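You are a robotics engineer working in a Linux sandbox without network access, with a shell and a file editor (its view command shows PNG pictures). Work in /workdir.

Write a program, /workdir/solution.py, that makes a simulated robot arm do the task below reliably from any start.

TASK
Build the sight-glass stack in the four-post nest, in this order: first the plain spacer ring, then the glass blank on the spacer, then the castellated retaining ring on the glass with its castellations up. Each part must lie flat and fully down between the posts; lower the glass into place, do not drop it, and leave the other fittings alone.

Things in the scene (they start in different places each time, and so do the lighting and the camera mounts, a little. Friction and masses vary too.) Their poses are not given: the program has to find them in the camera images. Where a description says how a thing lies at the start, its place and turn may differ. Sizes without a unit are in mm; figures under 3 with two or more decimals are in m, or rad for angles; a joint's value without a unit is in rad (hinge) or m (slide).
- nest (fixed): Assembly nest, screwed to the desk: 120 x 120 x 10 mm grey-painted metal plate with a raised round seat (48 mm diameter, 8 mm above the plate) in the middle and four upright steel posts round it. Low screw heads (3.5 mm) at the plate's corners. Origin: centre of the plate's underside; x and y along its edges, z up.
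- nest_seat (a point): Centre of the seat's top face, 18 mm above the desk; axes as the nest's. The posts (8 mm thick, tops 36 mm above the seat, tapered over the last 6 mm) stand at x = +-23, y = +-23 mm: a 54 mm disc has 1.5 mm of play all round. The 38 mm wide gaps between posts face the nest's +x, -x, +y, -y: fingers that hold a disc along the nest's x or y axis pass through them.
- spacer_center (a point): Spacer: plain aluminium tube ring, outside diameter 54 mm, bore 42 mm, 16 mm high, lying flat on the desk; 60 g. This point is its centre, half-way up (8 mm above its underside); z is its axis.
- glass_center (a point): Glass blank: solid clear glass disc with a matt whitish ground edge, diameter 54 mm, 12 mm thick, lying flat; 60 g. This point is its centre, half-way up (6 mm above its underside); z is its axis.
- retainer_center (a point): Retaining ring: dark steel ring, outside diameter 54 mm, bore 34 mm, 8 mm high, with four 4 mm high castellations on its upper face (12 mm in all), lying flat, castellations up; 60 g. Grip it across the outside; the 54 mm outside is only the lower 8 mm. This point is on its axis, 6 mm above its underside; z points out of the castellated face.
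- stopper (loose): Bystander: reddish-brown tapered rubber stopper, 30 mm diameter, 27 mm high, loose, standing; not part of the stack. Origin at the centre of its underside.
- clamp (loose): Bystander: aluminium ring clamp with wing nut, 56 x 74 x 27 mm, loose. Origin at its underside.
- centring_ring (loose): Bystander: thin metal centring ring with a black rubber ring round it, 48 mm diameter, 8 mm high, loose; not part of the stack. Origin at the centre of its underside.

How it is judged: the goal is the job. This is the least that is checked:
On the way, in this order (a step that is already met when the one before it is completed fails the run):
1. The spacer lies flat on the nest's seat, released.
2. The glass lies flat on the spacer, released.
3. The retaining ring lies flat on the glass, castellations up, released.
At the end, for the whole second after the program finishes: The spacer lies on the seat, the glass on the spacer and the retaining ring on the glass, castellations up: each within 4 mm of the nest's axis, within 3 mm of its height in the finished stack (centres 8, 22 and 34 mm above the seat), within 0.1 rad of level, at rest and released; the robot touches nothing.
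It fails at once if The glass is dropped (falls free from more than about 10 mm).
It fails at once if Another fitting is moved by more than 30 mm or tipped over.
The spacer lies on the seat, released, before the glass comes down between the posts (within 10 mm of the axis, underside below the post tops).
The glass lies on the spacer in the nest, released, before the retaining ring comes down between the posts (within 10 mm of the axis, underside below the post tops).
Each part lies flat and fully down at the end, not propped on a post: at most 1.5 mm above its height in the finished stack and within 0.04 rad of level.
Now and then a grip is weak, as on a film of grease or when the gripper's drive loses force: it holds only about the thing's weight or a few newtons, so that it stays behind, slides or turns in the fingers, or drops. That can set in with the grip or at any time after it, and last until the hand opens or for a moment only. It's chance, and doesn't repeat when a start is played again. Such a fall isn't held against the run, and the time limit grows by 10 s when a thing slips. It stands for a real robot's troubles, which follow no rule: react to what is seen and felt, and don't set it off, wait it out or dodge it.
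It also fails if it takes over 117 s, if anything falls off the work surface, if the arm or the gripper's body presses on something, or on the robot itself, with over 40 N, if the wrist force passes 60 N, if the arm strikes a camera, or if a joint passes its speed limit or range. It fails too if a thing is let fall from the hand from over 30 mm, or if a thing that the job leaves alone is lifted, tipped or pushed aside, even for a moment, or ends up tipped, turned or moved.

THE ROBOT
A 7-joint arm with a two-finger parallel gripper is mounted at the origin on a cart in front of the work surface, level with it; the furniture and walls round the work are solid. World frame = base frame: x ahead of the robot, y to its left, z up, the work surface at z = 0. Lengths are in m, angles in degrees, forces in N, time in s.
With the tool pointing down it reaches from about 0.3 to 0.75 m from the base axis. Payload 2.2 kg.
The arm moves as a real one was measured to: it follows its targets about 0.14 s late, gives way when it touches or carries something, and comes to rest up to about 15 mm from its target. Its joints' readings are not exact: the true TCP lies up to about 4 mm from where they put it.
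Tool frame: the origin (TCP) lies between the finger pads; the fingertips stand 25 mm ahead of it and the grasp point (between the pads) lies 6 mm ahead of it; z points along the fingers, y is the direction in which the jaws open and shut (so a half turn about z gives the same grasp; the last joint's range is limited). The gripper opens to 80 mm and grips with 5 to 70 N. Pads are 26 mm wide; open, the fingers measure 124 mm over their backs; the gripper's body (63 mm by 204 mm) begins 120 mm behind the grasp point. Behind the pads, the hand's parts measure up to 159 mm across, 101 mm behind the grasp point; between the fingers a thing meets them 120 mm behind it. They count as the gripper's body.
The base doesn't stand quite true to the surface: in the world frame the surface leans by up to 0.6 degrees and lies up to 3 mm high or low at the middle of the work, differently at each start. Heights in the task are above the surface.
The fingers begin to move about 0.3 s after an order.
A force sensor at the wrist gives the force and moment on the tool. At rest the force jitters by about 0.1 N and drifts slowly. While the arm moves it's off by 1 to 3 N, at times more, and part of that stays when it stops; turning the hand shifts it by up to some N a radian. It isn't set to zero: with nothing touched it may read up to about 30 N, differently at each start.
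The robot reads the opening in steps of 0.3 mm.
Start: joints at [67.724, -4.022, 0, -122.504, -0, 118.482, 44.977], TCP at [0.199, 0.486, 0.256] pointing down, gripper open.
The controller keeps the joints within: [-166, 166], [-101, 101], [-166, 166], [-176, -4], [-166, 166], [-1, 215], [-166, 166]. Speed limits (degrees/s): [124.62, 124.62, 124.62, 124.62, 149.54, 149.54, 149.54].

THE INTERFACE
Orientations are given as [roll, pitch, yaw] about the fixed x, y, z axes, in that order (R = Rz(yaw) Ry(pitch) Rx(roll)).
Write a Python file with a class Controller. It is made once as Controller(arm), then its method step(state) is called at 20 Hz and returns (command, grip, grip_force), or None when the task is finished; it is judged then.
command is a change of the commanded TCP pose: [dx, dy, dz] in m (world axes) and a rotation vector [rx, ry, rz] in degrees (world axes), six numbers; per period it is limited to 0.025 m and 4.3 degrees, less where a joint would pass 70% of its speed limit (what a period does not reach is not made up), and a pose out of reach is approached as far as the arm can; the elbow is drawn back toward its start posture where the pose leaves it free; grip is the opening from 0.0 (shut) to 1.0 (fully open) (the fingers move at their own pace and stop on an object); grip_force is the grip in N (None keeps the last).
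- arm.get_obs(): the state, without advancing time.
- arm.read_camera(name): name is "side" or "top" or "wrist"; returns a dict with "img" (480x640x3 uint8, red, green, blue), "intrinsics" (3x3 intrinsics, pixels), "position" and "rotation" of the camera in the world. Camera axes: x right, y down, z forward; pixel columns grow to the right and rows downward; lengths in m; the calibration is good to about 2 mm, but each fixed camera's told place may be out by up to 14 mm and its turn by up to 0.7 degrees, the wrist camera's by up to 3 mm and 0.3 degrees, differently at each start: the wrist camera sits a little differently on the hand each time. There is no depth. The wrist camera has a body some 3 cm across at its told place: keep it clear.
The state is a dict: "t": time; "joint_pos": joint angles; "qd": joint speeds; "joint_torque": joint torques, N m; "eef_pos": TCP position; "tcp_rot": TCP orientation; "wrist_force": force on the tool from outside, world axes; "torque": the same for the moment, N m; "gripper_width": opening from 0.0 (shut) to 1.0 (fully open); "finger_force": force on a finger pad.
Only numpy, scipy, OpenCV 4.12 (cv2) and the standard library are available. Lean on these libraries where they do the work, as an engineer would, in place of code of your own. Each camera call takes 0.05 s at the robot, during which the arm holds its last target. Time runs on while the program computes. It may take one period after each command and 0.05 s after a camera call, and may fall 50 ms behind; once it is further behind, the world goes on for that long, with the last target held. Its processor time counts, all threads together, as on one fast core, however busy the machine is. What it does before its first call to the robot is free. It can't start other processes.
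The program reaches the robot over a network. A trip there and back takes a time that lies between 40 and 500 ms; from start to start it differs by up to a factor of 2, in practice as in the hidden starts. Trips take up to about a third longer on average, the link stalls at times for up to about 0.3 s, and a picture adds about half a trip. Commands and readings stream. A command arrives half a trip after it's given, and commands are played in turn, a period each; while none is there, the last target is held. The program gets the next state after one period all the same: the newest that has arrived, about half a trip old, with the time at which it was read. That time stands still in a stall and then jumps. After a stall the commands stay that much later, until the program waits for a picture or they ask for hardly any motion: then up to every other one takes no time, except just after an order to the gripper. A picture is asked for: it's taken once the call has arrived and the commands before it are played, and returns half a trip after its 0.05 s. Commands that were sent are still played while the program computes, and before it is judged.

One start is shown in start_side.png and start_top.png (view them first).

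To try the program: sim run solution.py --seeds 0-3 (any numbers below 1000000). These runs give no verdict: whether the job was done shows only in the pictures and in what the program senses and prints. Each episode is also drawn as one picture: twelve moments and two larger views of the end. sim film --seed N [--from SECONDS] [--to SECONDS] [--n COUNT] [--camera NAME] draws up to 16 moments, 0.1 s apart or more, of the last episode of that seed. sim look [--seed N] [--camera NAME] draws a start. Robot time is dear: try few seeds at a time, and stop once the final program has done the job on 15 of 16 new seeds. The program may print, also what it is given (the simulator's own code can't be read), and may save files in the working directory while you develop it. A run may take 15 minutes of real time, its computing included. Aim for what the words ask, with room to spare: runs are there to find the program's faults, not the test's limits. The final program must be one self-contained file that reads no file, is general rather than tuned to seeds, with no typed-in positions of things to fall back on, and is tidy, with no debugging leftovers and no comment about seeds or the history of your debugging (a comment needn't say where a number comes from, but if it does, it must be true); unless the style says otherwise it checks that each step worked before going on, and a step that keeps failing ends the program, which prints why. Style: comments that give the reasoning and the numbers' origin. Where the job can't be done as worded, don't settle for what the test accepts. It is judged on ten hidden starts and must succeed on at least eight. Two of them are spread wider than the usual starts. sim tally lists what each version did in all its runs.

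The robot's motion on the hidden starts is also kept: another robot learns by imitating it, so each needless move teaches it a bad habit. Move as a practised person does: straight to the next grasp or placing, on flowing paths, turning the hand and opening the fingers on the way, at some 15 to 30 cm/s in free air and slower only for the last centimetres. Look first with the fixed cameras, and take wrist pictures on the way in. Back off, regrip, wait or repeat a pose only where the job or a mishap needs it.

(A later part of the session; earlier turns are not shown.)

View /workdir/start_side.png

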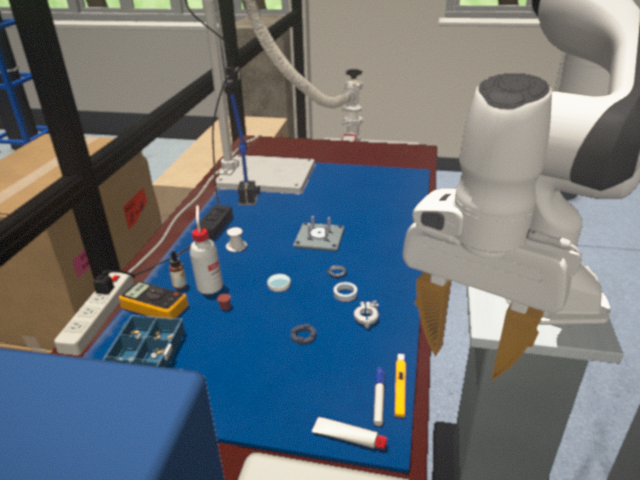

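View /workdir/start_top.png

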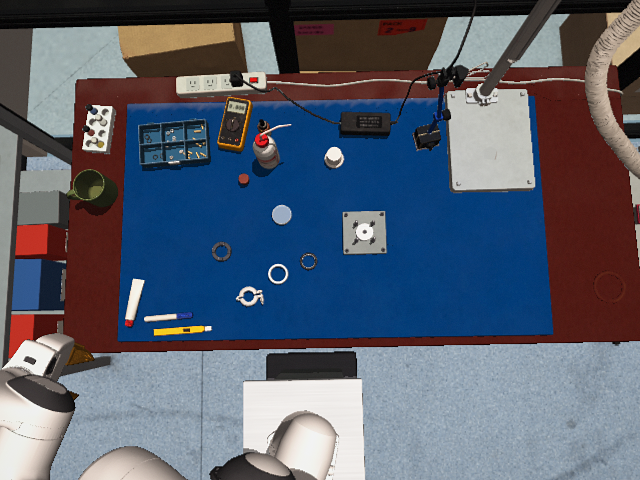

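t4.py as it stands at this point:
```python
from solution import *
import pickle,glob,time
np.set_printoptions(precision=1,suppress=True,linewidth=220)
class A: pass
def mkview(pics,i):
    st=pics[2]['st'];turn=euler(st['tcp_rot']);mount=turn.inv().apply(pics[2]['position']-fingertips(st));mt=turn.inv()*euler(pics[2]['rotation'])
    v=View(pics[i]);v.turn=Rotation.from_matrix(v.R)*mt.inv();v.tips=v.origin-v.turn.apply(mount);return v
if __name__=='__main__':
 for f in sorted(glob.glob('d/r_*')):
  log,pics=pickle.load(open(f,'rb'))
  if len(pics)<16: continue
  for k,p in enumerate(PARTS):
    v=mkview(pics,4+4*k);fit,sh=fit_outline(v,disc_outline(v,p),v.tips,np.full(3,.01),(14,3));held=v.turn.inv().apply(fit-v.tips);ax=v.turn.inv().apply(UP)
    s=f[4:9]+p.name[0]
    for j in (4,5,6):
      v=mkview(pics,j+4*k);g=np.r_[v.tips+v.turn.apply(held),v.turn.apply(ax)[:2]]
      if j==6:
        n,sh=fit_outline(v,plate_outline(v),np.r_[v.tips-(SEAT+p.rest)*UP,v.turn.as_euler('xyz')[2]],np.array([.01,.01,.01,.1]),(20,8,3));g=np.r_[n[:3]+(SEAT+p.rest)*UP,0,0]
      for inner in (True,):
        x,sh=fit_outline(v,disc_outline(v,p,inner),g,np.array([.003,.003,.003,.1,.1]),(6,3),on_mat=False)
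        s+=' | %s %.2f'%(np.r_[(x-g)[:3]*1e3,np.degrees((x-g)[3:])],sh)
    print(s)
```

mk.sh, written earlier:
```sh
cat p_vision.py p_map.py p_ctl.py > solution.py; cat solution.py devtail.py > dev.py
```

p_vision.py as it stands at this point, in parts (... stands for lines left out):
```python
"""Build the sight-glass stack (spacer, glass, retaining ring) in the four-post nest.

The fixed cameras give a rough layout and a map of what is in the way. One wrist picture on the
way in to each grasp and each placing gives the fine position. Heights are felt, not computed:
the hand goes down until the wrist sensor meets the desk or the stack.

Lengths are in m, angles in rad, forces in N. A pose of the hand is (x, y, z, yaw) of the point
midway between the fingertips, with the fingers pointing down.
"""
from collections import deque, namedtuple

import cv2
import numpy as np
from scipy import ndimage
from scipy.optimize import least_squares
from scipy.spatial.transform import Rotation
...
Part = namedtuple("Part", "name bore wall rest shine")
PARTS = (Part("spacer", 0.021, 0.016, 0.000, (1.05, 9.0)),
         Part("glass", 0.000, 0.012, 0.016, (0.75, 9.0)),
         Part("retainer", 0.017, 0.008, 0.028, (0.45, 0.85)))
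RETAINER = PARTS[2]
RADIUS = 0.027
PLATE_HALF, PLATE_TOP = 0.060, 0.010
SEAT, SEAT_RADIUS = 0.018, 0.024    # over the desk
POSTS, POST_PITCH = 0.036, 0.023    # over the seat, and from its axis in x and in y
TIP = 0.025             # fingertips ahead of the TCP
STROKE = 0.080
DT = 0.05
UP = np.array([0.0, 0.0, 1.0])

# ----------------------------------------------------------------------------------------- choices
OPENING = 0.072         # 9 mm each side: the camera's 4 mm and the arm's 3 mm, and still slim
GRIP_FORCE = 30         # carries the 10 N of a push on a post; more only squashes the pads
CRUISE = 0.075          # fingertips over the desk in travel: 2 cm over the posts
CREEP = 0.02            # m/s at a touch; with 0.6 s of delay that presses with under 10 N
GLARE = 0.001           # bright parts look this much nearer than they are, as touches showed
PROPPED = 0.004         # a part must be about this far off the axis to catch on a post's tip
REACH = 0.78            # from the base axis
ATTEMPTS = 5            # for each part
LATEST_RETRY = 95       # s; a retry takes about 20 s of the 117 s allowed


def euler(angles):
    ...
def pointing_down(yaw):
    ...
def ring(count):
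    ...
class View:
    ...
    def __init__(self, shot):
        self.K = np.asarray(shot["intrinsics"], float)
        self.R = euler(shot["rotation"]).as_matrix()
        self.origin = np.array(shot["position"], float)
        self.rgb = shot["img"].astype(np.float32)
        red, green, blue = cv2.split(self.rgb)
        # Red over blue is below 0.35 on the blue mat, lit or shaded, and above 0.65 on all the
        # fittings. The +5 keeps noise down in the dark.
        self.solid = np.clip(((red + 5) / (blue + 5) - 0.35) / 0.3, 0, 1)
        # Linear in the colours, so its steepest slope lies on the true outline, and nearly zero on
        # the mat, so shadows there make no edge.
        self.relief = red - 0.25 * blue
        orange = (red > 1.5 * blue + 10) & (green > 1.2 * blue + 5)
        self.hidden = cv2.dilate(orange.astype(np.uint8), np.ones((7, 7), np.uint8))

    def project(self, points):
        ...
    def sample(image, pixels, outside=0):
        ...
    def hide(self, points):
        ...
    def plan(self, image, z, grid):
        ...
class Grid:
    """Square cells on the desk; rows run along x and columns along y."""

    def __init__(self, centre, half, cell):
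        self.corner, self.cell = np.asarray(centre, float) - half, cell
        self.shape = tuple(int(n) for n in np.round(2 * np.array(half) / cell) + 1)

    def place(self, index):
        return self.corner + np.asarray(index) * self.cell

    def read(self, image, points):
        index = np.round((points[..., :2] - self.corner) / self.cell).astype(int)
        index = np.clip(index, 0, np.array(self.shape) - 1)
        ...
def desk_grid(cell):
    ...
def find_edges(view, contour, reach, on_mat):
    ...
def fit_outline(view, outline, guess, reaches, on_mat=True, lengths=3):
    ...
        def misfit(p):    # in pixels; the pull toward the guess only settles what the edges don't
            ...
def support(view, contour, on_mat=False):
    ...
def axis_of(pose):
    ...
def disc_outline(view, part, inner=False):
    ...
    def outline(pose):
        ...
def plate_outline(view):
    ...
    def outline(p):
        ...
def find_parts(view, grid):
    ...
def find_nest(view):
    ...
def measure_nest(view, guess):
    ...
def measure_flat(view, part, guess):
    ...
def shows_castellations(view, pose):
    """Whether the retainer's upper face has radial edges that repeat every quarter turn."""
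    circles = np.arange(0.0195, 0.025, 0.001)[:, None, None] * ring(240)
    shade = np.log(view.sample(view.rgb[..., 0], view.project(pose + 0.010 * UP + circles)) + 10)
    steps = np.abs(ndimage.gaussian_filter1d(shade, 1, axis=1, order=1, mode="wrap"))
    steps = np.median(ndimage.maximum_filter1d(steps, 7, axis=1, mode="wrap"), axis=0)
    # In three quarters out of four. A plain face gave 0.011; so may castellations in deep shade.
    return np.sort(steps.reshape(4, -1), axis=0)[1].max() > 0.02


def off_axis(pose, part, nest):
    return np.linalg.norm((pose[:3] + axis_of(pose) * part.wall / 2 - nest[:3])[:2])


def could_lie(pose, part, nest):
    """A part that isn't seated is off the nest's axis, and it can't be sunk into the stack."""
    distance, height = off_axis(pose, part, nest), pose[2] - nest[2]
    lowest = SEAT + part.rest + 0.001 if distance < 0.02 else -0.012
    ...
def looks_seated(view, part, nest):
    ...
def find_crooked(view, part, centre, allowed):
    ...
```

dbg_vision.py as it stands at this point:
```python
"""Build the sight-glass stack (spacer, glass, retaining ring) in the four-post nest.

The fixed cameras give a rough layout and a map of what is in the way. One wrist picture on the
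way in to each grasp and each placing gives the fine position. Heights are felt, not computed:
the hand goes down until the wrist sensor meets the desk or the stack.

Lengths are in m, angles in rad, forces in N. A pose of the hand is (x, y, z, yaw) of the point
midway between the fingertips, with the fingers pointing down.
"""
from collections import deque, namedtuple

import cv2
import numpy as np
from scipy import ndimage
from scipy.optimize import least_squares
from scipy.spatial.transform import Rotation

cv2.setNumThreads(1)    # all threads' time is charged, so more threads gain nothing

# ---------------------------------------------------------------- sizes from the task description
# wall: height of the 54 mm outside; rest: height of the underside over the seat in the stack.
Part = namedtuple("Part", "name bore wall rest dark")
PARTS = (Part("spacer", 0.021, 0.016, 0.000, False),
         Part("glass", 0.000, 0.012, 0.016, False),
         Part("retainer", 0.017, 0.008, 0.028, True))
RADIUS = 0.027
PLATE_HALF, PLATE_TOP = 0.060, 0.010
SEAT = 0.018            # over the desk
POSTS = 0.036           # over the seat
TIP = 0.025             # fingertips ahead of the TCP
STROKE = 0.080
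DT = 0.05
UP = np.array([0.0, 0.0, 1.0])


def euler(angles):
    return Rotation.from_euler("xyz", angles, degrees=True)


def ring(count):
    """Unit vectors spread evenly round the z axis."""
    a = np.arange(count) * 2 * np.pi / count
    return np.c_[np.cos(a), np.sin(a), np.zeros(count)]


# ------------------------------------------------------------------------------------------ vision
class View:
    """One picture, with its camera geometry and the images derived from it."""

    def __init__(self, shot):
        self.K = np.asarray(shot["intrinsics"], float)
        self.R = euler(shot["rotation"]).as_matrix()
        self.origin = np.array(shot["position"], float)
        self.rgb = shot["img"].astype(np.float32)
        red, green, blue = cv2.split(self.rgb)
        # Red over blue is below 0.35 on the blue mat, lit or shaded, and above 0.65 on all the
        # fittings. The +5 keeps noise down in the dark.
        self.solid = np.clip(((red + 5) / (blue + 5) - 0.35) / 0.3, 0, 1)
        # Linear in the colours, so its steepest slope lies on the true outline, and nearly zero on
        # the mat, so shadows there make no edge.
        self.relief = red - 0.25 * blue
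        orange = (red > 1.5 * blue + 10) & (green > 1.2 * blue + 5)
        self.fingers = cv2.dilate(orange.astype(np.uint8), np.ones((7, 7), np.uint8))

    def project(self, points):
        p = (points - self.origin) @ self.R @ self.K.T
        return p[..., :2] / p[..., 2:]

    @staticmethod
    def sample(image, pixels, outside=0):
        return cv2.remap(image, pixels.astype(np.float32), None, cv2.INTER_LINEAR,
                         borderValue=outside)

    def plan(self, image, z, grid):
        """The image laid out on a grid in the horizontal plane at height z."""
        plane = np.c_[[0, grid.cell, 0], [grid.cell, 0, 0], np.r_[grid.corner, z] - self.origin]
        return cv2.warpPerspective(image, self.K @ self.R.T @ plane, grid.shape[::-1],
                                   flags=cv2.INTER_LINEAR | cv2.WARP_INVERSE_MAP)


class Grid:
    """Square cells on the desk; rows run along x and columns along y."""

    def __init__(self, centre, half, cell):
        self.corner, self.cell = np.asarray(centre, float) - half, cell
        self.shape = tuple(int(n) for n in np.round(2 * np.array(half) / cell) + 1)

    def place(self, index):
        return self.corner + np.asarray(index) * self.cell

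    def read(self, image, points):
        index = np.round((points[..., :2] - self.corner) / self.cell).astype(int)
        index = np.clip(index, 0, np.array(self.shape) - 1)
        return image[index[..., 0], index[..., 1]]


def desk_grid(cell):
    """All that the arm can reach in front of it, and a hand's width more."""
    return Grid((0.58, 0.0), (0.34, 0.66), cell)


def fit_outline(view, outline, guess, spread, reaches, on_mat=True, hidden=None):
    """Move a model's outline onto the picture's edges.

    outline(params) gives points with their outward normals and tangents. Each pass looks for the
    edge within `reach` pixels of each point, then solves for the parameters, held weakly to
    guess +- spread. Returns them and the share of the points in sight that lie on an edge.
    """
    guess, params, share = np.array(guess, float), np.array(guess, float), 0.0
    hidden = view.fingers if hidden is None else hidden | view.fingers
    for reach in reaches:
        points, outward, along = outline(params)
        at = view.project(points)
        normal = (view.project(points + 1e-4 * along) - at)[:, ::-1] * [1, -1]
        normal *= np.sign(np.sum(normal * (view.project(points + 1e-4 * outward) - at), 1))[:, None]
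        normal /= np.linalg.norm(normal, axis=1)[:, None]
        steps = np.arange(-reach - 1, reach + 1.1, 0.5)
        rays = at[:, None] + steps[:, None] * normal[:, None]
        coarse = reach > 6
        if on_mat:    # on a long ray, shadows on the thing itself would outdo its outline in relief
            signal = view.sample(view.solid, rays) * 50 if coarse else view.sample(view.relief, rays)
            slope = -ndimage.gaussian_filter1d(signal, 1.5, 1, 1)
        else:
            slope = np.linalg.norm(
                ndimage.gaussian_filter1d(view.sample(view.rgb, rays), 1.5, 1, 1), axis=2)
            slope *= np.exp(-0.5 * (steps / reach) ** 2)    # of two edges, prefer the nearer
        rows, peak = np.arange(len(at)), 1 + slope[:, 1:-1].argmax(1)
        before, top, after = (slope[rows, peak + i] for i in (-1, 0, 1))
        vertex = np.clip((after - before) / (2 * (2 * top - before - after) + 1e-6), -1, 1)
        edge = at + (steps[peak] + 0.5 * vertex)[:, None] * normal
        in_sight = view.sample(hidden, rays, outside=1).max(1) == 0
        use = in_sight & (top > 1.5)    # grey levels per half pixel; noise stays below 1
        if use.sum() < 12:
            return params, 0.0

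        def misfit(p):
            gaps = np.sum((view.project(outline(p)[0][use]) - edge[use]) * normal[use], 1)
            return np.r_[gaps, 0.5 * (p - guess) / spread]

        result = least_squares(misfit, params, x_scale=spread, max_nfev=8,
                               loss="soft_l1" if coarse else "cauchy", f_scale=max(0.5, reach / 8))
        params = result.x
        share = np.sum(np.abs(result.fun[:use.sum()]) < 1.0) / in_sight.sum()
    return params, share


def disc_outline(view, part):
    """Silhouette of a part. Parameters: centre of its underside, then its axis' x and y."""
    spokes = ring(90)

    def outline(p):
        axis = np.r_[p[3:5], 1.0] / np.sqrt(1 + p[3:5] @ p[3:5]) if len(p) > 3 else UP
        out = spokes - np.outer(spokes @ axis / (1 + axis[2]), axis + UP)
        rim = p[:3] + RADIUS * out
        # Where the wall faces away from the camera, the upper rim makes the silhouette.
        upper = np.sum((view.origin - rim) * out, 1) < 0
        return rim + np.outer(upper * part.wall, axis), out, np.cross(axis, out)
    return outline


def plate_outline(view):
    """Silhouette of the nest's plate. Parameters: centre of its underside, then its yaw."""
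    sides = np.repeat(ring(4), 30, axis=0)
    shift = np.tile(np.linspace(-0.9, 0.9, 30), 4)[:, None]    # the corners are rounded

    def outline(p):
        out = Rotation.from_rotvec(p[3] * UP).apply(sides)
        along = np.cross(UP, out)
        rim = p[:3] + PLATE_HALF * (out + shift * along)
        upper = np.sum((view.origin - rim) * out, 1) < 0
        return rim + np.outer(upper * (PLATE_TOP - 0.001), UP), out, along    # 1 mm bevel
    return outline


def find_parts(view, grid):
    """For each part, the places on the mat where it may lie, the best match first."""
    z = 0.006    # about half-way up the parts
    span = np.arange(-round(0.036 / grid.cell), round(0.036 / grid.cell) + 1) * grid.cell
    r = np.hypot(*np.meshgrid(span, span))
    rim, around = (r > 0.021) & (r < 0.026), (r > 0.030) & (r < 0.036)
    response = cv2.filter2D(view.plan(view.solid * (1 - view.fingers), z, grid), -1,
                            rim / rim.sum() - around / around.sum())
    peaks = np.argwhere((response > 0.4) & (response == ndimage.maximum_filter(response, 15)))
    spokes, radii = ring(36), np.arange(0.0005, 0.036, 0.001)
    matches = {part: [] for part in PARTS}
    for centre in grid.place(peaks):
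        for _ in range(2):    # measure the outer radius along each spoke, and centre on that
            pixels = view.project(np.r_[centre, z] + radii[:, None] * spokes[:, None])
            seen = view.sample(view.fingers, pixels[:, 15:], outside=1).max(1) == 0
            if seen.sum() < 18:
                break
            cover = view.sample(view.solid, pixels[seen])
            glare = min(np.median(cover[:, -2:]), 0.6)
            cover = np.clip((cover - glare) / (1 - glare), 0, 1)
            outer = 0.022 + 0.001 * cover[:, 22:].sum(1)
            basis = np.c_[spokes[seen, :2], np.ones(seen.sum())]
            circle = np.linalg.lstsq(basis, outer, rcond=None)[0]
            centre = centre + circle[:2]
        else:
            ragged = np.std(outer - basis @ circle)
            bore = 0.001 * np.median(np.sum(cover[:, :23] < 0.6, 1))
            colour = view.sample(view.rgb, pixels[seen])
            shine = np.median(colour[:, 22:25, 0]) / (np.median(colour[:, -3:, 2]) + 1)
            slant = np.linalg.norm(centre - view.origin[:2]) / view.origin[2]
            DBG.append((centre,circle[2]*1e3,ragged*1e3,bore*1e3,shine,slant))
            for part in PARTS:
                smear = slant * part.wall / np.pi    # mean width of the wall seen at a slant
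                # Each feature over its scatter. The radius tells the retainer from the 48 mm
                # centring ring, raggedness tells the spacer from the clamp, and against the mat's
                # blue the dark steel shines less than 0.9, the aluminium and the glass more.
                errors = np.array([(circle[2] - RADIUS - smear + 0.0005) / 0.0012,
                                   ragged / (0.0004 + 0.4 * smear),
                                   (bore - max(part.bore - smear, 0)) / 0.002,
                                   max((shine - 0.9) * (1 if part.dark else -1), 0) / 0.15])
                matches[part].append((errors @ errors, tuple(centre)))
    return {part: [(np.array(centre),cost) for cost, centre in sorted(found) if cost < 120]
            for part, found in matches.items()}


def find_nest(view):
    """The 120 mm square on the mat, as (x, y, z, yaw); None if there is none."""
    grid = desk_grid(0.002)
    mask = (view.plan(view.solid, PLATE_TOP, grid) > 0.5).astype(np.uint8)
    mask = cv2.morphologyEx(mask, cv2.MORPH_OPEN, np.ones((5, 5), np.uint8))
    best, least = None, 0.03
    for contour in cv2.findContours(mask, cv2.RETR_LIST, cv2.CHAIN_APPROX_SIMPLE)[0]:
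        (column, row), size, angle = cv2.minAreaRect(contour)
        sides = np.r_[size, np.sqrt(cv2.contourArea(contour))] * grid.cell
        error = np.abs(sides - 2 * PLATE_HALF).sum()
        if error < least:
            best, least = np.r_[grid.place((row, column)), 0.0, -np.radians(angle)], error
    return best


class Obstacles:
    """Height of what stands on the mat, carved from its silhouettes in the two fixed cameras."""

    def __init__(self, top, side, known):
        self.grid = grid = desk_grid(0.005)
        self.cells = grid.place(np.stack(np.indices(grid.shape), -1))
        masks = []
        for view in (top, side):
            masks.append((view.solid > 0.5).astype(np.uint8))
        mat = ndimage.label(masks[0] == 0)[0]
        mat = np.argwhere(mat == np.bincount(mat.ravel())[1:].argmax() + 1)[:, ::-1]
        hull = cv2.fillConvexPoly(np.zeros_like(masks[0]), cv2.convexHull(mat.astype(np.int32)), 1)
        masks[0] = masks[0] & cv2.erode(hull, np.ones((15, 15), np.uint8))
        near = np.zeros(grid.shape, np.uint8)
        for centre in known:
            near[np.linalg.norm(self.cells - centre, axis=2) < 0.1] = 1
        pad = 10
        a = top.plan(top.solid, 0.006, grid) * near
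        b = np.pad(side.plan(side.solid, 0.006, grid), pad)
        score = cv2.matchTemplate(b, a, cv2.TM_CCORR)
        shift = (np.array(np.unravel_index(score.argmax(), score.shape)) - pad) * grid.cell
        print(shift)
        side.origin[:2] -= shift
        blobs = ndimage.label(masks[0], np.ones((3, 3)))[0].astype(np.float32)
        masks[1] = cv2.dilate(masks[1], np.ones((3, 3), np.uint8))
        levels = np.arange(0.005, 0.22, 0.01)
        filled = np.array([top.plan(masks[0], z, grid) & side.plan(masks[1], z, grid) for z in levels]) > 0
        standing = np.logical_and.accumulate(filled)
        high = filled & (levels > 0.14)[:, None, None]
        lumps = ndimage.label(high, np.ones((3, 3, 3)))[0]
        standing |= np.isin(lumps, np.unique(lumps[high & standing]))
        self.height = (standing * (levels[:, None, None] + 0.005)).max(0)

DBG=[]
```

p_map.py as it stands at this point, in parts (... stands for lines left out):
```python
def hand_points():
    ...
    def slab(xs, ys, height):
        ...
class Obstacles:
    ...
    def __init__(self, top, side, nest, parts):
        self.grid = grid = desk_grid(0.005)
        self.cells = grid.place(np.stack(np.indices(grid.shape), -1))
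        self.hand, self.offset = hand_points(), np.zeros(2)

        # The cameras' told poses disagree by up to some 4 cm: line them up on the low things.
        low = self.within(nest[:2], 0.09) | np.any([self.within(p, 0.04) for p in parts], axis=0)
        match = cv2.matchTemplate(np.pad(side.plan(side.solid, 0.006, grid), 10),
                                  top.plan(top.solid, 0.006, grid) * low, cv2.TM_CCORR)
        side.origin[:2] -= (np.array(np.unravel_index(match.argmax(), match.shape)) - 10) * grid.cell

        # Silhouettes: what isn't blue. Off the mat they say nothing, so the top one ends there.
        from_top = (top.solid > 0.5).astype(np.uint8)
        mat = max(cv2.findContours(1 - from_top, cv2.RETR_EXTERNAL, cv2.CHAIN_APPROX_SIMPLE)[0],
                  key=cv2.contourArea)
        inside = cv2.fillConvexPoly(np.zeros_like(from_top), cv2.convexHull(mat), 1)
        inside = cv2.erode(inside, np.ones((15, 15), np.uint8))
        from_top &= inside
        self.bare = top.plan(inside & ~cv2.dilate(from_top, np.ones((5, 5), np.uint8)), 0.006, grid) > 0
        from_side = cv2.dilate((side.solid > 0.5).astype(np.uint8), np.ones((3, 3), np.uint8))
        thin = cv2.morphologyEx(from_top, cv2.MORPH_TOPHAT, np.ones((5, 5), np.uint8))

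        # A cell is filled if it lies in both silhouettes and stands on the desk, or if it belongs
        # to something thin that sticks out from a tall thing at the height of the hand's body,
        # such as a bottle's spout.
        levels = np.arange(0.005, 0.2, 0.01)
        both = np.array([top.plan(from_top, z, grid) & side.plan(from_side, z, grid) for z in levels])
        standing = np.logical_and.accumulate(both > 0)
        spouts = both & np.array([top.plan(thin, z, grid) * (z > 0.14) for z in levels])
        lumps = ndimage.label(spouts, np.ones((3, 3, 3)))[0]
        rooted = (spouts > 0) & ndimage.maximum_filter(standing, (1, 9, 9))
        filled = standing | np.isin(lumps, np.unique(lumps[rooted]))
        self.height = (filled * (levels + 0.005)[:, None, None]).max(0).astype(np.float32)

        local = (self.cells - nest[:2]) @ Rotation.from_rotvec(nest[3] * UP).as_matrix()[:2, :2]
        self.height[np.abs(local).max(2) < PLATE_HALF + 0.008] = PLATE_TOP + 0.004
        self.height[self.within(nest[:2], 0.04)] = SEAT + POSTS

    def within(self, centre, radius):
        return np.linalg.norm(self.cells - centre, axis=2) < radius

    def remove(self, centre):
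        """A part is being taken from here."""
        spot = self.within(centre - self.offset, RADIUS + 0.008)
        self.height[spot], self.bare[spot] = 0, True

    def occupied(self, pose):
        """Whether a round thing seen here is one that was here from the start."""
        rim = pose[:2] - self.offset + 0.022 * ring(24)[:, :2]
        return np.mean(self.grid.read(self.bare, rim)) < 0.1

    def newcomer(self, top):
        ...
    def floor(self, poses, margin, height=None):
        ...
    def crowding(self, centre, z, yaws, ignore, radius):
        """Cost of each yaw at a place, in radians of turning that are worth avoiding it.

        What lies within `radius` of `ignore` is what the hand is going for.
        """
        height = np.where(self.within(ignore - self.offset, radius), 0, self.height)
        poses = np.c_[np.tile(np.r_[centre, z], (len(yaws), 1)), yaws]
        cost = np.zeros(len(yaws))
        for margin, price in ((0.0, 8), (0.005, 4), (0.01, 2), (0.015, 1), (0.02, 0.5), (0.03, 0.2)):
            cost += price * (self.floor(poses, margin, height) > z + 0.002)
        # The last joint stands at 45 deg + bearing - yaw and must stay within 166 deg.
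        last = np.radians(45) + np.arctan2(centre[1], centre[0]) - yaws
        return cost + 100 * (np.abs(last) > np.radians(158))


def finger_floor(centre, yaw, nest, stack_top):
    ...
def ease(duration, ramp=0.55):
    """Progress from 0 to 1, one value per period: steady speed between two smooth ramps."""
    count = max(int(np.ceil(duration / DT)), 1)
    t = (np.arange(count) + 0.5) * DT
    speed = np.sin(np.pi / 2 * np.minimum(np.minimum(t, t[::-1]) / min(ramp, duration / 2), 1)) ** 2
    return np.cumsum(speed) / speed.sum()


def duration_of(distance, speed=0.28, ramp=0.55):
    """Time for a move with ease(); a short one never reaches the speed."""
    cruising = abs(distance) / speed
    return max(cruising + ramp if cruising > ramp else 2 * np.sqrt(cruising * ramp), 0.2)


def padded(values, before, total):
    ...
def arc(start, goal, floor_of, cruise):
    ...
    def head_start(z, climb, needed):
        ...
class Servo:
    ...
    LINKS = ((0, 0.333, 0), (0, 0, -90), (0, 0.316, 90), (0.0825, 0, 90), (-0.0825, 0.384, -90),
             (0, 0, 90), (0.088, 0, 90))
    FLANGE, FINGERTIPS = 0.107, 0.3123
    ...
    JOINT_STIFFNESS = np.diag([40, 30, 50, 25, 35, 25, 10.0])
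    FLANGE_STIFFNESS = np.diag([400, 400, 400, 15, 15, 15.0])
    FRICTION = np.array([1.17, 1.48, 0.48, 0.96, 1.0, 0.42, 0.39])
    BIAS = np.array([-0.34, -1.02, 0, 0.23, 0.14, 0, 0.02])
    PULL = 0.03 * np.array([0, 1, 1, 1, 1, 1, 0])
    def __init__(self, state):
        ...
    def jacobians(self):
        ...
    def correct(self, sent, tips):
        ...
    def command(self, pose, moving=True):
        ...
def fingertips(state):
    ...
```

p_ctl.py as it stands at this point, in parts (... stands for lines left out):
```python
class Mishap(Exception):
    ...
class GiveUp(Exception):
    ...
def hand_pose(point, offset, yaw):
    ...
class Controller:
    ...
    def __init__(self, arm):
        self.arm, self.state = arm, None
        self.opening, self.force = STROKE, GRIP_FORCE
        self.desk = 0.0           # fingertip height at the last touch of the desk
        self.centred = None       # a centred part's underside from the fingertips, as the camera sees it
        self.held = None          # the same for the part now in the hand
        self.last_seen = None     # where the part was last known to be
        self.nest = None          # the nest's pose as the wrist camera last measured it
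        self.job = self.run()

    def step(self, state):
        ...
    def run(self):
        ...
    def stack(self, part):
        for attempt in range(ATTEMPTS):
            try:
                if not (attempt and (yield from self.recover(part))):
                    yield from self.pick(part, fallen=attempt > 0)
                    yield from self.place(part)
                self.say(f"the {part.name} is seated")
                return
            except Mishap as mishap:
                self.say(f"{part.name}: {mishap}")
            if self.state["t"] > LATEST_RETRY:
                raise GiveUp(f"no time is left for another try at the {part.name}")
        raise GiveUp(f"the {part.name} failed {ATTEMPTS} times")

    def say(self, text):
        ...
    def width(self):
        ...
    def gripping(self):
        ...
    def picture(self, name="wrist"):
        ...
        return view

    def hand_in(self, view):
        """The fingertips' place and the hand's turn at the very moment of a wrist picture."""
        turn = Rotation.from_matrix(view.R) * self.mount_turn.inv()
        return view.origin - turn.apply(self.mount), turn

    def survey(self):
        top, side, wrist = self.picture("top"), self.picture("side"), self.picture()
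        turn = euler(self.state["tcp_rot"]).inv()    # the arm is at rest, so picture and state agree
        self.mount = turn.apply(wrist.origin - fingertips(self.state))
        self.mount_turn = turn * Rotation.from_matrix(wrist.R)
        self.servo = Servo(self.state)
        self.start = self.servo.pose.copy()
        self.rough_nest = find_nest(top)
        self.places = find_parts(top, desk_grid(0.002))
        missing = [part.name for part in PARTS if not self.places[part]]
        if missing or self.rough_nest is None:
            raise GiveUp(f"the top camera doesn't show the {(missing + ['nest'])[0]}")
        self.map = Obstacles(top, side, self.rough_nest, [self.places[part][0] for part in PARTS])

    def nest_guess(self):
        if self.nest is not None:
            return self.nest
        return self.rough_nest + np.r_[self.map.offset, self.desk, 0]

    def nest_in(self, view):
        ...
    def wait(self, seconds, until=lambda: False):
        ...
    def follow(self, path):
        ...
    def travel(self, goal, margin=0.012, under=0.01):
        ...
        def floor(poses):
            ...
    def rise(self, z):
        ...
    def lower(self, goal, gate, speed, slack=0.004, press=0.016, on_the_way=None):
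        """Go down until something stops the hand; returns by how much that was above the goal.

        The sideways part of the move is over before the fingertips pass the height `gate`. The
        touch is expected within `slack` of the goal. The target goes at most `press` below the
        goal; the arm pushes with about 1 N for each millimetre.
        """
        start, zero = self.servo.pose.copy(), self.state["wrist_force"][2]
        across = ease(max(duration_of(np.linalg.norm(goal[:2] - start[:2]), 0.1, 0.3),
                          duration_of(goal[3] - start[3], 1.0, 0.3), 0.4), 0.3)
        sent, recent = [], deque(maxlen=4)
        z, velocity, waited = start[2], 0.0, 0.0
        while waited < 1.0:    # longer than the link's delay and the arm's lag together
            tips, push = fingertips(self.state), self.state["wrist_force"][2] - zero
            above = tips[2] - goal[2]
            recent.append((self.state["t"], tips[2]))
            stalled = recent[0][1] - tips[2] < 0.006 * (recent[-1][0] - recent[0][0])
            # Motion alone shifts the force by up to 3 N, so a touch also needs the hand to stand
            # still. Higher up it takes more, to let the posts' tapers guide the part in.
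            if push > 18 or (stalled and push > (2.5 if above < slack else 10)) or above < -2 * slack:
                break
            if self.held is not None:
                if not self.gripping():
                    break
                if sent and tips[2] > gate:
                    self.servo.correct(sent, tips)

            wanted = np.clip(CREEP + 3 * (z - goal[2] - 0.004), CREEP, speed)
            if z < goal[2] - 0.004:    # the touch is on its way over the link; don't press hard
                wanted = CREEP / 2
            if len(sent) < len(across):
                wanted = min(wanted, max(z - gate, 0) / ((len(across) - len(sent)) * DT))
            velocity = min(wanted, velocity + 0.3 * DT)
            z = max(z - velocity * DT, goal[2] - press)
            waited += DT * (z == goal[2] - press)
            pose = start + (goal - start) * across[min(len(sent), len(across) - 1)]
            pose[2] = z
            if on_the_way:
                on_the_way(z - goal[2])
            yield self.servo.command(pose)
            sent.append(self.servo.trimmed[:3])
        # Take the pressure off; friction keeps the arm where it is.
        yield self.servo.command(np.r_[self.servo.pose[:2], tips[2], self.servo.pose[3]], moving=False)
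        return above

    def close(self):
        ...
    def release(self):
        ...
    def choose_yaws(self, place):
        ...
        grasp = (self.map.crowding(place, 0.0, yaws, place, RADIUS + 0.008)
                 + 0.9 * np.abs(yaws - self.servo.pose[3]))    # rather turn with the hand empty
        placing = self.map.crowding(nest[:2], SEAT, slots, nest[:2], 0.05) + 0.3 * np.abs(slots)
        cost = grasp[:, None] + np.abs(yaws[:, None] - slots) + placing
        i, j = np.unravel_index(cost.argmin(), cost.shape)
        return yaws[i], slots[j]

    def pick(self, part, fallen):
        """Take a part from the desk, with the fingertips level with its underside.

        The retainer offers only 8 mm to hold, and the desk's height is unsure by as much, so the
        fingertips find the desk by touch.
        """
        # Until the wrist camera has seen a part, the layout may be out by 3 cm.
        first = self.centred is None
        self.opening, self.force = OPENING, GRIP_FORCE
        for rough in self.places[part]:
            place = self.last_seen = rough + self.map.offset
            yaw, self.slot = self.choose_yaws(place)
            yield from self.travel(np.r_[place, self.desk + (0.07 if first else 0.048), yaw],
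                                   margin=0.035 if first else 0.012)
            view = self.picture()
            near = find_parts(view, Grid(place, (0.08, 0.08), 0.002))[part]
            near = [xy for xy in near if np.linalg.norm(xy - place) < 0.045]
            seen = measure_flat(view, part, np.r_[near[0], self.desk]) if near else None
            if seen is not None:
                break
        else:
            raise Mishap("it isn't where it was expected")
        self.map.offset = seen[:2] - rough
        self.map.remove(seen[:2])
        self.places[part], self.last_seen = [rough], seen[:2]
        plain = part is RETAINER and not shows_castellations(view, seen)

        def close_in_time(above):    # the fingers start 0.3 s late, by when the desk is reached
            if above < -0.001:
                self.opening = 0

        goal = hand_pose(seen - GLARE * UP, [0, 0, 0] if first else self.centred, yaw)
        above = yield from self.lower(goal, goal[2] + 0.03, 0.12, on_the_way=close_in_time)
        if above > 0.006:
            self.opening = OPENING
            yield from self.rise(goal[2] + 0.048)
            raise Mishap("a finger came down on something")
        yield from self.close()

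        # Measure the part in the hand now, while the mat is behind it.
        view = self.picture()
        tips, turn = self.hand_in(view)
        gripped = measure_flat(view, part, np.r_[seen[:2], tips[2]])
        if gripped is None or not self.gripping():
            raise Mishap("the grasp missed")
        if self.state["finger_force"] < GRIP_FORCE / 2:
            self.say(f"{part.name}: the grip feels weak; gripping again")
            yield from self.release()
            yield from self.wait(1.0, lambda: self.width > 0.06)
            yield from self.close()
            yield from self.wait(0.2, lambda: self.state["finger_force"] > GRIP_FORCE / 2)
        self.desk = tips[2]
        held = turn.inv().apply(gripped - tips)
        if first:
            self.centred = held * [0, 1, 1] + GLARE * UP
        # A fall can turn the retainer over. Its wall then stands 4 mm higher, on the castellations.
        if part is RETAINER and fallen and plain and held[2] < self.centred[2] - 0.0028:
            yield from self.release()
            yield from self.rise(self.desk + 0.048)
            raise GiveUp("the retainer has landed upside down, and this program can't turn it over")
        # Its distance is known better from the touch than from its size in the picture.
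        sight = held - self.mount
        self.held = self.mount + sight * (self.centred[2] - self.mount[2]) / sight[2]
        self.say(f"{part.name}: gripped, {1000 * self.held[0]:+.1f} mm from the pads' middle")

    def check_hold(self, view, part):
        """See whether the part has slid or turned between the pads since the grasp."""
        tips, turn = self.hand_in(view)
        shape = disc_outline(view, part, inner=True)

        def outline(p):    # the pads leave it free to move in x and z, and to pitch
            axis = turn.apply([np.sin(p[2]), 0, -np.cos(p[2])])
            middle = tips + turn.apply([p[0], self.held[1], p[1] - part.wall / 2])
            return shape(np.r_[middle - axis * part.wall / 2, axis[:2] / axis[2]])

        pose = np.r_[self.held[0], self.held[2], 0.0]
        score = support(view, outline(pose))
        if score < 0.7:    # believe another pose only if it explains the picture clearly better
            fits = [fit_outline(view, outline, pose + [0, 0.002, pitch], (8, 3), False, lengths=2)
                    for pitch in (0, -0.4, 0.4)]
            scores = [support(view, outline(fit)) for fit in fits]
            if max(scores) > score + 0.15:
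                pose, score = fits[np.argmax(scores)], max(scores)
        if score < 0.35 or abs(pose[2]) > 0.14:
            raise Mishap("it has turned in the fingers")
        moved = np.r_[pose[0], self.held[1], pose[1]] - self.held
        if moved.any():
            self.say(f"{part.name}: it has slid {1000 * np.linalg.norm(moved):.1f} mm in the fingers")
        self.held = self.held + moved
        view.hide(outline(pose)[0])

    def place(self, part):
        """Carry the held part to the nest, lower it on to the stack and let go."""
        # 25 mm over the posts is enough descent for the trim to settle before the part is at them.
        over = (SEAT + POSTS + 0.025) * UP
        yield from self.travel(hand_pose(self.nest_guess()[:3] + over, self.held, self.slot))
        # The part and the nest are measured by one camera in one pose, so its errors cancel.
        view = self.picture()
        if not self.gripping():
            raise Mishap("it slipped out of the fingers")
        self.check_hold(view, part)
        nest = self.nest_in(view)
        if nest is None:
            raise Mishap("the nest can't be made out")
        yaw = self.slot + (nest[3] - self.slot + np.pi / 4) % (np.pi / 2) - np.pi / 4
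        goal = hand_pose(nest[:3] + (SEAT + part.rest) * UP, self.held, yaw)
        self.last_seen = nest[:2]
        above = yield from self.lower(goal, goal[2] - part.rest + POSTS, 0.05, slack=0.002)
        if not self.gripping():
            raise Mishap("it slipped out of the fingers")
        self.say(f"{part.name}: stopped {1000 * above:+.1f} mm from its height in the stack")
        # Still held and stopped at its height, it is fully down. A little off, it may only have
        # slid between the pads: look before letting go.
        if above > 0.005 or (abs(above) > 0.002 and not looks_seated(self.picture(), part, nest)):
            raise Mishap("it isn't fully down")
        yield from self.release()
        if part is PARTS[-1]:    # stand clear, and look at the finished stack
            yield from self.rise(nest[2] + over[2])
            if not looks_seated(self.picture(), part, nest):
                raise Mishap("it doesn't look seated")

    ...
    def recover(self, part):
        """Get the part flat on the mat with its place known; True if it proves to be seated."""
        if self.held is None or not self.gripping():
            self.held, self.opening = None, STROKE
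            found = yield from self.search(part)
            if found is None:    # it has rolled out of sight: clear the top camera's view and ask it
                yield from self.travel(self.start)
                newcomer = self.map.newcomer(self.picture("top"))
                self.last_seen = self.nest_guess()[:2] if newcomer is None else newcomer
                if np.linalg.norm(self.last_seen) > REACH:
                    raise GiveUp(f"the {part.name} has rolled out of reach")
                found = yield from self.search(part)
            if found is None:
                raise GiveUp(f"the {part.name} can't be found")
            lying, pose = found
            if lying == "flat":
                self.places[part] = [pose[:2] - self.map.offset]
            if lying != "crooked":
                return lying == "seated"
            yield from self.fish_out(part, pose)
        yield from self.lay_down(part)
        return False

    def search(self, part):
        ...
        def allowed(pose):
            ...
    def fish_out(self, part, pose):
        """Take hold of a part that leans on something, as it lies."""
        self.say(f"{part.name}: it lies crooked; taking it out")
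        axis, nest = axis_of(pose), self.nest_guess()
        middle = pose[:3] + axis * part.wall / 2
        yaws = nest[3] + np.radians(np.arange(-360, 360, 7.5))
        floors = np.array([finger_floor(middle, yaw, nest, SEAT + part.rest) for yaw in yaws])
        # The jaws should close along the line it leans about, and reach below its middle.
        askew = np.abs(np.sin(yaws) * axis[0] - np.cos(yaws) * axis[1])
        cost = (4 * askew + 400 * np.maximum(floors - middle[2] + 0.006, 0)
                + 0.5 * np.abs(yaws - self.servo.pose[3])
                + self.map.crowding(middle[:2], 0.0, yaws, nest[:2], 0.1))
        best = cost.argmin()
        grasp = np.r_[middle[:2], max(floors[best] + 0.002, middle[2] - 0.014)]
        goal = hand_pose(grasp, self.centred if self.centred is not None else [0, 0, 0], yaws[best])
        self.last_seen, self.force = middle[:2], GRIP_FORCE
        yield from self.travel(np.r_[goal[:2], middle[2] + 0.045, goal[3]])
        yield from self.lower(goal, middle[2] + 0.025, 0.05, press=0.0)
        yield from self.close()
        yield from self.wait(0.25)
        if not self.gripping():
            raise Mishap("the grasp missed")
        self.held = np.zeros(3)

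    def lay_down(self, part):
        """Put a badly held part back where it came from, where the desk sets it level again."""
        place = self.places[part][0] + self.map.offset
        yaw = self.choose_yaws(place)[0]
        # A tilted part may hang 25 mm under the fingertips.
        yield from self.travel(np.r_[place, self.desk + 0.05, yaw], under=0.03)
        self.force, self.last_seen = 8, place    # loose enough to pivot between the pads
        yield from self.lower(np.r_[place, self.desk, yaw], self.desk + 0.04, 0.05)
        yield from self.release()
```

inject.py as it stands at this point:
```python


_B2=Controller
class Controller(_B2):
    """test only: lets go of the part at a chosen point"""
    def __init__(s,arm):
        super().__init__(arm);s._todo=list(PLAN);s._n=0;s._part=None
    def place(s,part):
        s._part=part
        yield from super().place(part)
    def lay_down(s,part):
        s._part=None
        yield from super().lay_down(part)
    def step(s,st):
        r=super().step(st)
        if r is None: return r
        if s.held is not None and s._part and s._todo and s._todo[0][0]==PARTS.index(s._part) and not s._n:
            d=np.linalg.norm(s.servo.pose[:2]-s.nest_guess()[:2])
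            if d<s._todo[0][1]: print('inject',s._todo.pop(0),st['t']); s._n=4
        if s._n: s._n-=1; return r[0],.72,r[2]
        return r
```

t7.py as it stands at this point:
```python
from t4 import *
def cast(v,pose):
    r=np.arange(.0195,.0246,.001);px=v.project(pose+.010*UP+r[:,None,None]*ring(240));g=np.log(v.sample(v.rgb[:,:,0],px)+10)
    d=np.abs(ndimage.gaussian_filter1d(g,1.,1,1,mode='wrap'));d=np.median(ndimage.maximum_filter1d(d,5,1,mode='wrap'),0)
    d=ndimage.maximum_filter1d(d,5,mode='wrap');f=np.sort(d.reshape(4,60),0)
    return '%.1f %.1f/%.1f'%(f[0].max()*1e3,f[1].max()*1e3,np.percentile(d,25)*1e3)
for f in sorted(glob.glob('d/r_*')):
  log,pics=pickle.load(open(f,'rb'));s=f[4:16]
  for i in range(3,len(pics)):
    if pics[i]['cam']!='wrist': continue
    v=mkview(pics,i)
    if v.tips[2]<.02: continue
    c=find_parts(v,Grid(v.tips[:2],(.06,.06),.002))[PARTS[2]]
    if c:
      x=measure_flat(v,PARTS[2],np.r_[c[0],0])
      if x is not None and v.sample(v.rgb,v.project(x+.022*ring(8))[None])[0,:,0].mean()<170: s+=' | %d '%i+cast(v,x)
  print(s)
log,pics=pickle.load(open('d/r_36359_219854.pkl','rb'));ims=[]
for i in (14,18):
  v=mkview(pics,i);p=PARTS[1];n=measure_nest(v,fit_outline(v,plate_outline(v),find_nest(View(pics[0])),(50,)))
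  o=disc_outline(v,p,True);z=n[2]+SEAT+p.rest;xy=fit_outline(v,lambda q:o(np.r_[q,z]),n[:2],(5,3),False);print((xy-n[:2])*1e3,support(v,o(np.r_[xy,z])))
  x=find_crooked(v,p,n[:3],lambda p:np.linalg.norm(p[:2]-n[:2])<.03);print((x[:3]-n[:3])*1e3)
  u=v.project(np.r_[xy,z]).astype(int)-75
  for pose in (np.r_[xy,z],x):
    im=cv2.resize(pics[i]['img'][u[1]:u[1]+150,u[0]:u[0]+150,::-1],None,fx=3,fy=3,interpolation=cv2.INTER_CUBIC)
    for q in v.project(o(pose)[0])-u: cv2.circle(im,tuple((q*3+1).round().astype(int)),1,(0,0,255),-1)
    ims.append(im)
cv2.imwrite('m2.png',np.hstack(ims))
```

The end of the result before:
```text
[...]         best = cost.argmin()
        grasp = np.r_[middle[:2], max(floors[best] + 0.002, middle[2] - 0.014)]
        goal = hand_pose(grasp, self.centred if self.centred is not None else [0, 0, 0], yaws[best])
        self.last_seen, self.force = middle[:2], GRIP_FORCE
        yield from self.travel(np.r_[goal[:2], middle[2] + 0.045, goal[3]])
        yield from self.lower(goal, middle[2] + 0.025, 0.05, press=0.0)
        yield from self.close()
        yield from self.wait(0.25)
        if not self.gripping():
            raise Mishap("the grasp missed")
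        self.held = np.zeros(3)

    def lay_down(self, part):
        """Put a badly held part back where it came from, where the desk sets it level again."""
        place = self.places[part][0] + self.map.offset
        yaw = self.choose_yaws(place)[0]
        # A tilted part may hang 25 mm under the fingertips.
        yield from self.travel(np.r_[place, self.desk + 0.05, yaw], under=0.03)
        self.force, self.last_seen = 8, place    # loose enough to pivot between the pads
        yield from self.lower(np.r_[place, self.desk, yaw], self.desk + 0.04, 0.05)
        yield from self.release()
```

```bash
cd /workdir; python3 - <<'E'
def sub(s,a,b):
    assert a in s,a
    return s.replace(a,b)
def cut(s,a,b,new):
    i=s.index(a);j=s.index(b,i) if b else len(s)
    return s[:i]+new+s[j:]
s=open('p_vision.py').read()
s=sub(s,"SEAT, SEAT_RADIUS = 0.018, 0.024    # over the desk\nPOSTS, POST_PITCH = 0.036, 0.023    # over the seat, and from its axis in x and in y\n","SEAT = 0.018            # over the desk\nPOSTS = 0.036           # over the seat\nPOST_PITCH = 0.023      # from the nest's axis, in x and in y\n")
s=sub(s,'''        # Red over blue is below 0.35 on the blue mat, lit or shaded, and above 0.65 on all the
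        # fittings. The +5 keeps noise down in the dark.''','''        # Red over blue is below 0.35 on the blue mat, lit or shaded, unless the lens flares, and
        # about 0.65 or more on the fittings. The +5 keeps noise down in the dark.''')
s=sub(s,"        orange = (","        # The fingers are orange; nothing is measured on them or within 3 pixels of them.\n        orange = (")
s=sub(s,"the hand goes down until the wrist sensor meets the desk or the stack.\n","the hand goes down until the wrist sensor meets the desk or the stack. A part that slips is looked\nfor, laid flat on the mat if need be, and taken again.\n")
s=sub(s,"    # In three quarters out of four. A plain face gave 0.011; so may castellations in deep shade.","    # In three quarters out of four. A plain face gave about 0.01, as do castellations in deep shade.")
s=sub(s,"def off_axis(pose, part, nest):\n",'def off_axis(pose, part, nest):\n    """Distance of a part\'s middle from the nest\'s axis."""\n')
s=sub(s,"CRUISE = 0.075 ","CRUISE = 0.075 ")
s=sub(s,"GLARE = 0.001 ","OVER_NEST = SEAT + POSTS + 0.025    # 25 mm of descent lets the trim settle before the posts\nGLARE = 0.001 ")
open('p_vision.py','w').write(s)

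s=open('p_map.py').read()
s=sub(s,"    def occupied(self",'''    def add(self, point):
        """Something low has been felt here."""
        spot = self.within(point[:2] - self.offset, 0.008)
        self.height[spot] = np.maximum(self.height[spot], 0.03)

    def occupied(self''')
s=sub(s,"        local = (self.cells - nest[:2])","        # Carving makes broad things too tall; for the nest the true heights are known.\n        local = (self.cells - nest[:2])")
s=sub(s,"# The last joint stands at 45 deg + bearing - yaw and must stay within 166 deg.","# The last joint stands at about 45 deg + bearing - yaw, and its range is 166 deg.")
s=sub(s,"def duration_of(distance, speed=0.28, ramp=0.55):\n    \"\"\"Time for a move with ease(); a short one never reaches the speed.\"\"\"","def duration_of(distance, speed=0.28, ramp=0.55):\n    \"\"\"Time for a move with ease(), by default at the free-air speed; a short one stays below it.\"\"\"")
open('p_map.py','w').write(s)

s=open('p_ctl.py').read()
s=cut(s,"        self.desk = 0.0 ","        self.job =",'''        self.desk = 0.0           # fingertip height at the last touch of the desk
        # A part's underside from the fingertips, in the hand's axes and as the wrist camera sees
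        # it, which takes in the error of the camera's mount:
        self.centred = None       # of a part in the very middle of the pads
        self.held = None          # of the part now in the hand
        self.last_seen = None     # where the part in work was last known to be
        self.nest = None          # the nest's pose as the wrist camera last measured it
''')
s=sub(s,'''                if not (attempt and (yield from self.recover(part))):
                    yield from self.pick(part, fallen=attempt > 0)
                    yield from self.place(part)
''','''                seated = attempt > 0 and (yield from self.recover(part))
                if not seated:
                    slot = yield from self.pick(part, fallen=attempt > 0)
                    yield from self.place(part, slot)
''')
s=cut(s,"        self.places = find_parts(top","    def nest_guess",'''        found = find_parts(top, desk_grid(0.002))
        missing = [part.name for part in PARTS if not found[part]]
        if missing or self.rough_nest is None:
            raise GiveUp(f"the top camera doesn't show the {(missing + ['nest'])[0]}")
        self.places = {part: found[part][0] for part in PARTS}    # in the map's coordinates
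        self.map = Obstacles(top, side, self.rough_nest, self.places.values())

''')
s=sub(s,"    def survey(self):\n",'    def survey(self):\n        """Find everything roughly with the fixed cameras, before the arm is in their way."""\n')
s=cut(s,"    def pick(self","    def check_hold",'''    def pick(self, part, fallen):
        """Take a part from the desk; returns the yaw at which it is to go into the nest."""
        # Until the wrist camera has seen a part the layout may be out by 3 cm, so the first
        # approach keeps more room and looks from higher up.
        first = self.centred is None
        self.opening, self.force = OPENING, GRIP_FORCE
        place = self.last_seen = self.places[part] + self.map.offset
        yaw, slot = self.choose_yaws(place)
        yield from self.travel(np.r_[place, self.desk + (0.07 if first else 0.048), yaw],
                               margin=0.035 if first else 0.012)
        view = self.picture()
        near = [xy for xy in find_parts(view, Grid(place, (0.08, 0.08), 0.002))[part]
                if np.linalg.norm(xy - place) < 0.045]
        seen = measure_flat(view, part, np.r_[near[0], self.desk]) if near else None
        if seen is None:
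            raise Mishap("it isn't where it was expected")
        self.map.offset, self.last_seen = seen[:2] - self.places[part], seen[:2]
        self.map.remove(seen[:2])

        yield from self.reach_desk(hand_pose(seen - GLARE * UP, np.zeros(3) if first else self.centred, yaw))
        held = yield from self.grasp(part, seen)
        if first:
            self.centred = held * [0, 1, 1] + GLARE * UP
        # A fall can turn the retainer over: its face is then plain, and its wall stands 4 mm higher.
        if (fallen and part is RETAINER and held[2] < self.centred[2] - 0.0028
                and not shows_castellations(view, seen)):
            yield from self.release()
            yield from self.rise(self.desk + 0.048)
            raise GiveUp("the retainer has landed upside down, and this program can't turn it over")
        # Its distance from the camera is known better from the touch than from its size.
        sight = held - self.mount
        self.held = self.mount + sight * (self.centred[2] - self.mount[2]) / sight[2]
        self.say(f"{part.name}: gripped")
        return slot

    def reach_desk(self, goal):
        """Bring the open fingers down round a part until their tips touch the desk.

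        The retainer offers only 8 mm to hold, and the desk's height is unsure by nearly as much.
        """
        def close_in_time(above):    # the fingers start 0.3 s late, by when the desk is reached
            if above < -0.001:
                self.opening = 0

        above = yield from self.lower(goal, goal[2] + 0.03, 0.12, on_the_way=close_in_time)
        if above > 0.006:
            for side in (-1, 1):    # so that the next try turns the hand another way
                self.map.add(goal[:3] + pointing_down(goal[3]).apply([0, side * 0.042, 0]))
            yield from self.release()
            raise Mishap("a finger came down on something")

    def grasp(self, part, seen):
        """Shut the fingers; returns the part's place in the hand, measured against the mat."""
        for last_try in (False, True):
            yield from self.close()
            view = self.picture()
            if last_try or not self.gripping() or self.state["finger_force"] > GRIP_FORCE / 2:
                break
            self.say(f"{part.name}: the grip feels weak; gripping again")
            yield from self.release()
            yield from self.wait(1.0, lambda: self.width > 0.06)
        tips, turn = self.hand_in(view)
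        pose = measure_flat(view, part, np.r_[seen[:2], tips[2]])
        if pose is None or not self.gripping():
            raise Mishap("the grasp missed")
        self.desk = tips[2]
        return turn.inv().apply(pose - tips)

''')
s=cut(s,"    def place(self","        # The part and the nest are",'''    def place(self, part, slot):
        """Carry the held part to the nest, lower it on to the stack and let go."""
        yield from self.travel(hand_pose(self.nest_guess()[:3] + OVER_NEST * UP, self.held, slot))
''')
s=s.replace("self.slot","slot").replace("nest[2] + over[2]","nest[2] + OVER_NEST")
s=sub(s,'''slack=0.002)
        if not self.gripping():
''','''slack=0.002)
        if not self.gripping():
            self.held = None    # the shut fingers may be inside a bore: out first, then open
            yield from self.rise(nest[2] + OVER_NEST)
''')
s=sub(s,"        if score < 0.35 or abs(pose[2]) > 0.14:\n","        # Up to 8 deg of pitch still goes between the posts, and is pressed flat on the stack.\n        if score < 0.35 or abs(pose[2]) > 0.14:\n")
s=sub(s,"        if self.held is None or not self.gripping():\n            self.held, self.opening = None, STROKE\n","        if self.held is None or not self.gripping():\n            if self.gripping():    # a grasp that couldn't be confirmed: let go before rising\n                yield from self.release()\n            self.held, self.opening = None, STROKE\n")
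s=sub(s,"self.places[part] = [pose[:2] - self.map.offset]","self.places[part] = pose[:2] - self.map.offset")
s=sub(s,"self.places[part][0] + self.map.offset","self.places[part] + self.map.offset")
s=sub(s,"            wanted = np.clip(CREEP + 3","            # Slow down to a creep for the last 4 mm.\n            wanted = np.clip(CREEP + 3")
s=sub(s,"        self.held = np.zeros(3)\n","        self.held = np.zeros(3)    # held, but just how doesn't matter on the way to the mat\n")
open('p_ctl.py','w').write(s)
s=open('inject.py').read().replace("def place(s,part):","def place(s,part,slot):").replace("place(part)\n    def lay","place(part,slot)\n    def lay");open('inject.py','w').write(s)
E
sh mk.sh; awk 'length>100{print FILENAME": "FNR": "length": "$0}' p_*.py; python3 - <<'E'
from t4 import *
log,pics=pickle.load(open('d/r_36359_219854.pkl','rb'))
import inspect,solution
exec(inspect.getsource(shows_castellations).replace("> 0.02",""),solution.__dict__)
for i in (15,19):
    v=mkview(pics,i);x=measure_flat(v,RETAINER,np.r_[find_parts(v,Grid(v.tips[:2],(.06,.06),.002))[RETAINER][0],0]);print(solution.shows_castellations(v,x))
E
```

```text
p_ctl.py: 13: 102:     """The pose that brings a point fixed in the hand, at `offset` from the fingertips, to `point`."""
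p_ctl.py: 87: 101:         turn = euler(self.state["tcp_rot"]).inv()    # the arm is at rest, so picture and state agree
p_ctl.py: 127: 101:                     yield self.servo.command(self.servo.pose + share * step * [1, 1, step[2] > 0, 1])
p_ctl.py: 143: 106:         yield from self.follow(start + np.outer(ease(duration_of(z - start[2])), [0, 0, z - start[2], 0]))
p_ctl.py: 164: 102:             if push > 18 or (stalled and push > (2.5 if above < slack else 10)) or above < -2 * slack:
p_ctl.py: 188: 103:         yield self.servo.command(np.r_[self.servo.pose[:2], tips[2], self.servo.pose[3]], moving=False)
p_ctl.py: 234: 109:         yield from self.reach_desk(hand_pose(seen - GLARE * UP, np.zeros(3) if first else self.centred, yaw))
p_ctl.py: 238: 101:         # A fall can turn the retainer over: its face is then plain, and its wall stands 4 mm higher.
p_ctl.py: 306: 102:             self.say(f"{part.name}: it has slid {1000 * np.linalg.norm(moved):.1f} mm in the fingers")
p_ctl.py: 349: 101:             if found is None:    # it has rolled out of sight: clear the top camera's view and ask it
p_map.py: 34: 101:         side.origin[:2] -= (np.array(np.unravel_index(match.argmax(), match.shape)) - 10) * grid.cell
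p_map.py: 43: 104:         self.bare = top.plan(inside & ~cv2.dilate(from_top, np.ones((5, 5), np.uint8)), 0.006, grid) > 0
p_map.py: 51: 102:         both = np.array([top.plan(from_top, z, grid) & side.plan(from_side, z, grid) for z in levels])
p_map.py: 109: 101:         for margin, price in ((0.0, 8), (0.005, 4), (0.01, 2), (0.015, 1), (0.02, 0.5), (0.03, 0.2)):
p_map.py: 172: 101:     tails = [max(head_start(goal[2], fall, floor[::-1]), 4 * (cruise > goal[2])) for fall in options]
p_map.py: 240: 101:         step = pull + np.linalg.pinv(at_tips) @ (np.r_[change[:3], 0, 0, change[3]] - at_tips @ pull)
p_map.py: 243: 101:             self.sliding = np.clip(self.sliding + np.clip(step / np.radians(0.15), -0.5, 0.5), -1, 1)
p_vision.py: 174: 102:         params = least_squares(misfit, params, x_scale=scale, max_nfev=8, f_scale=max(0.5, reach / 8),
p_vision.py: 191: 101:     """A part's silhouette for any pose; with `inner`, also its bore's upper edge, or the glass's."""
p_vision.py: 263: 103:     return {part: [np.array(centre) for _, centre in sorted(found)] for part, found in matches.items()}
p_vision.py: 311: 101:     # In three quarters out of four. A plain face gave about 0.01, as do castellations in deep shade.
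p_vision.py: 335: 102:         return score + 0.1 > find_crooked(view, part, nest[:3], lambda p: could_lie(p, part, nest))[0]
p_vision.py: 360: 102:             column, row = np.clip(np.round((at - view.project(middle)) / 2).astype(int) + 40, 0, 80).T
0.030654263
0.01114193
```

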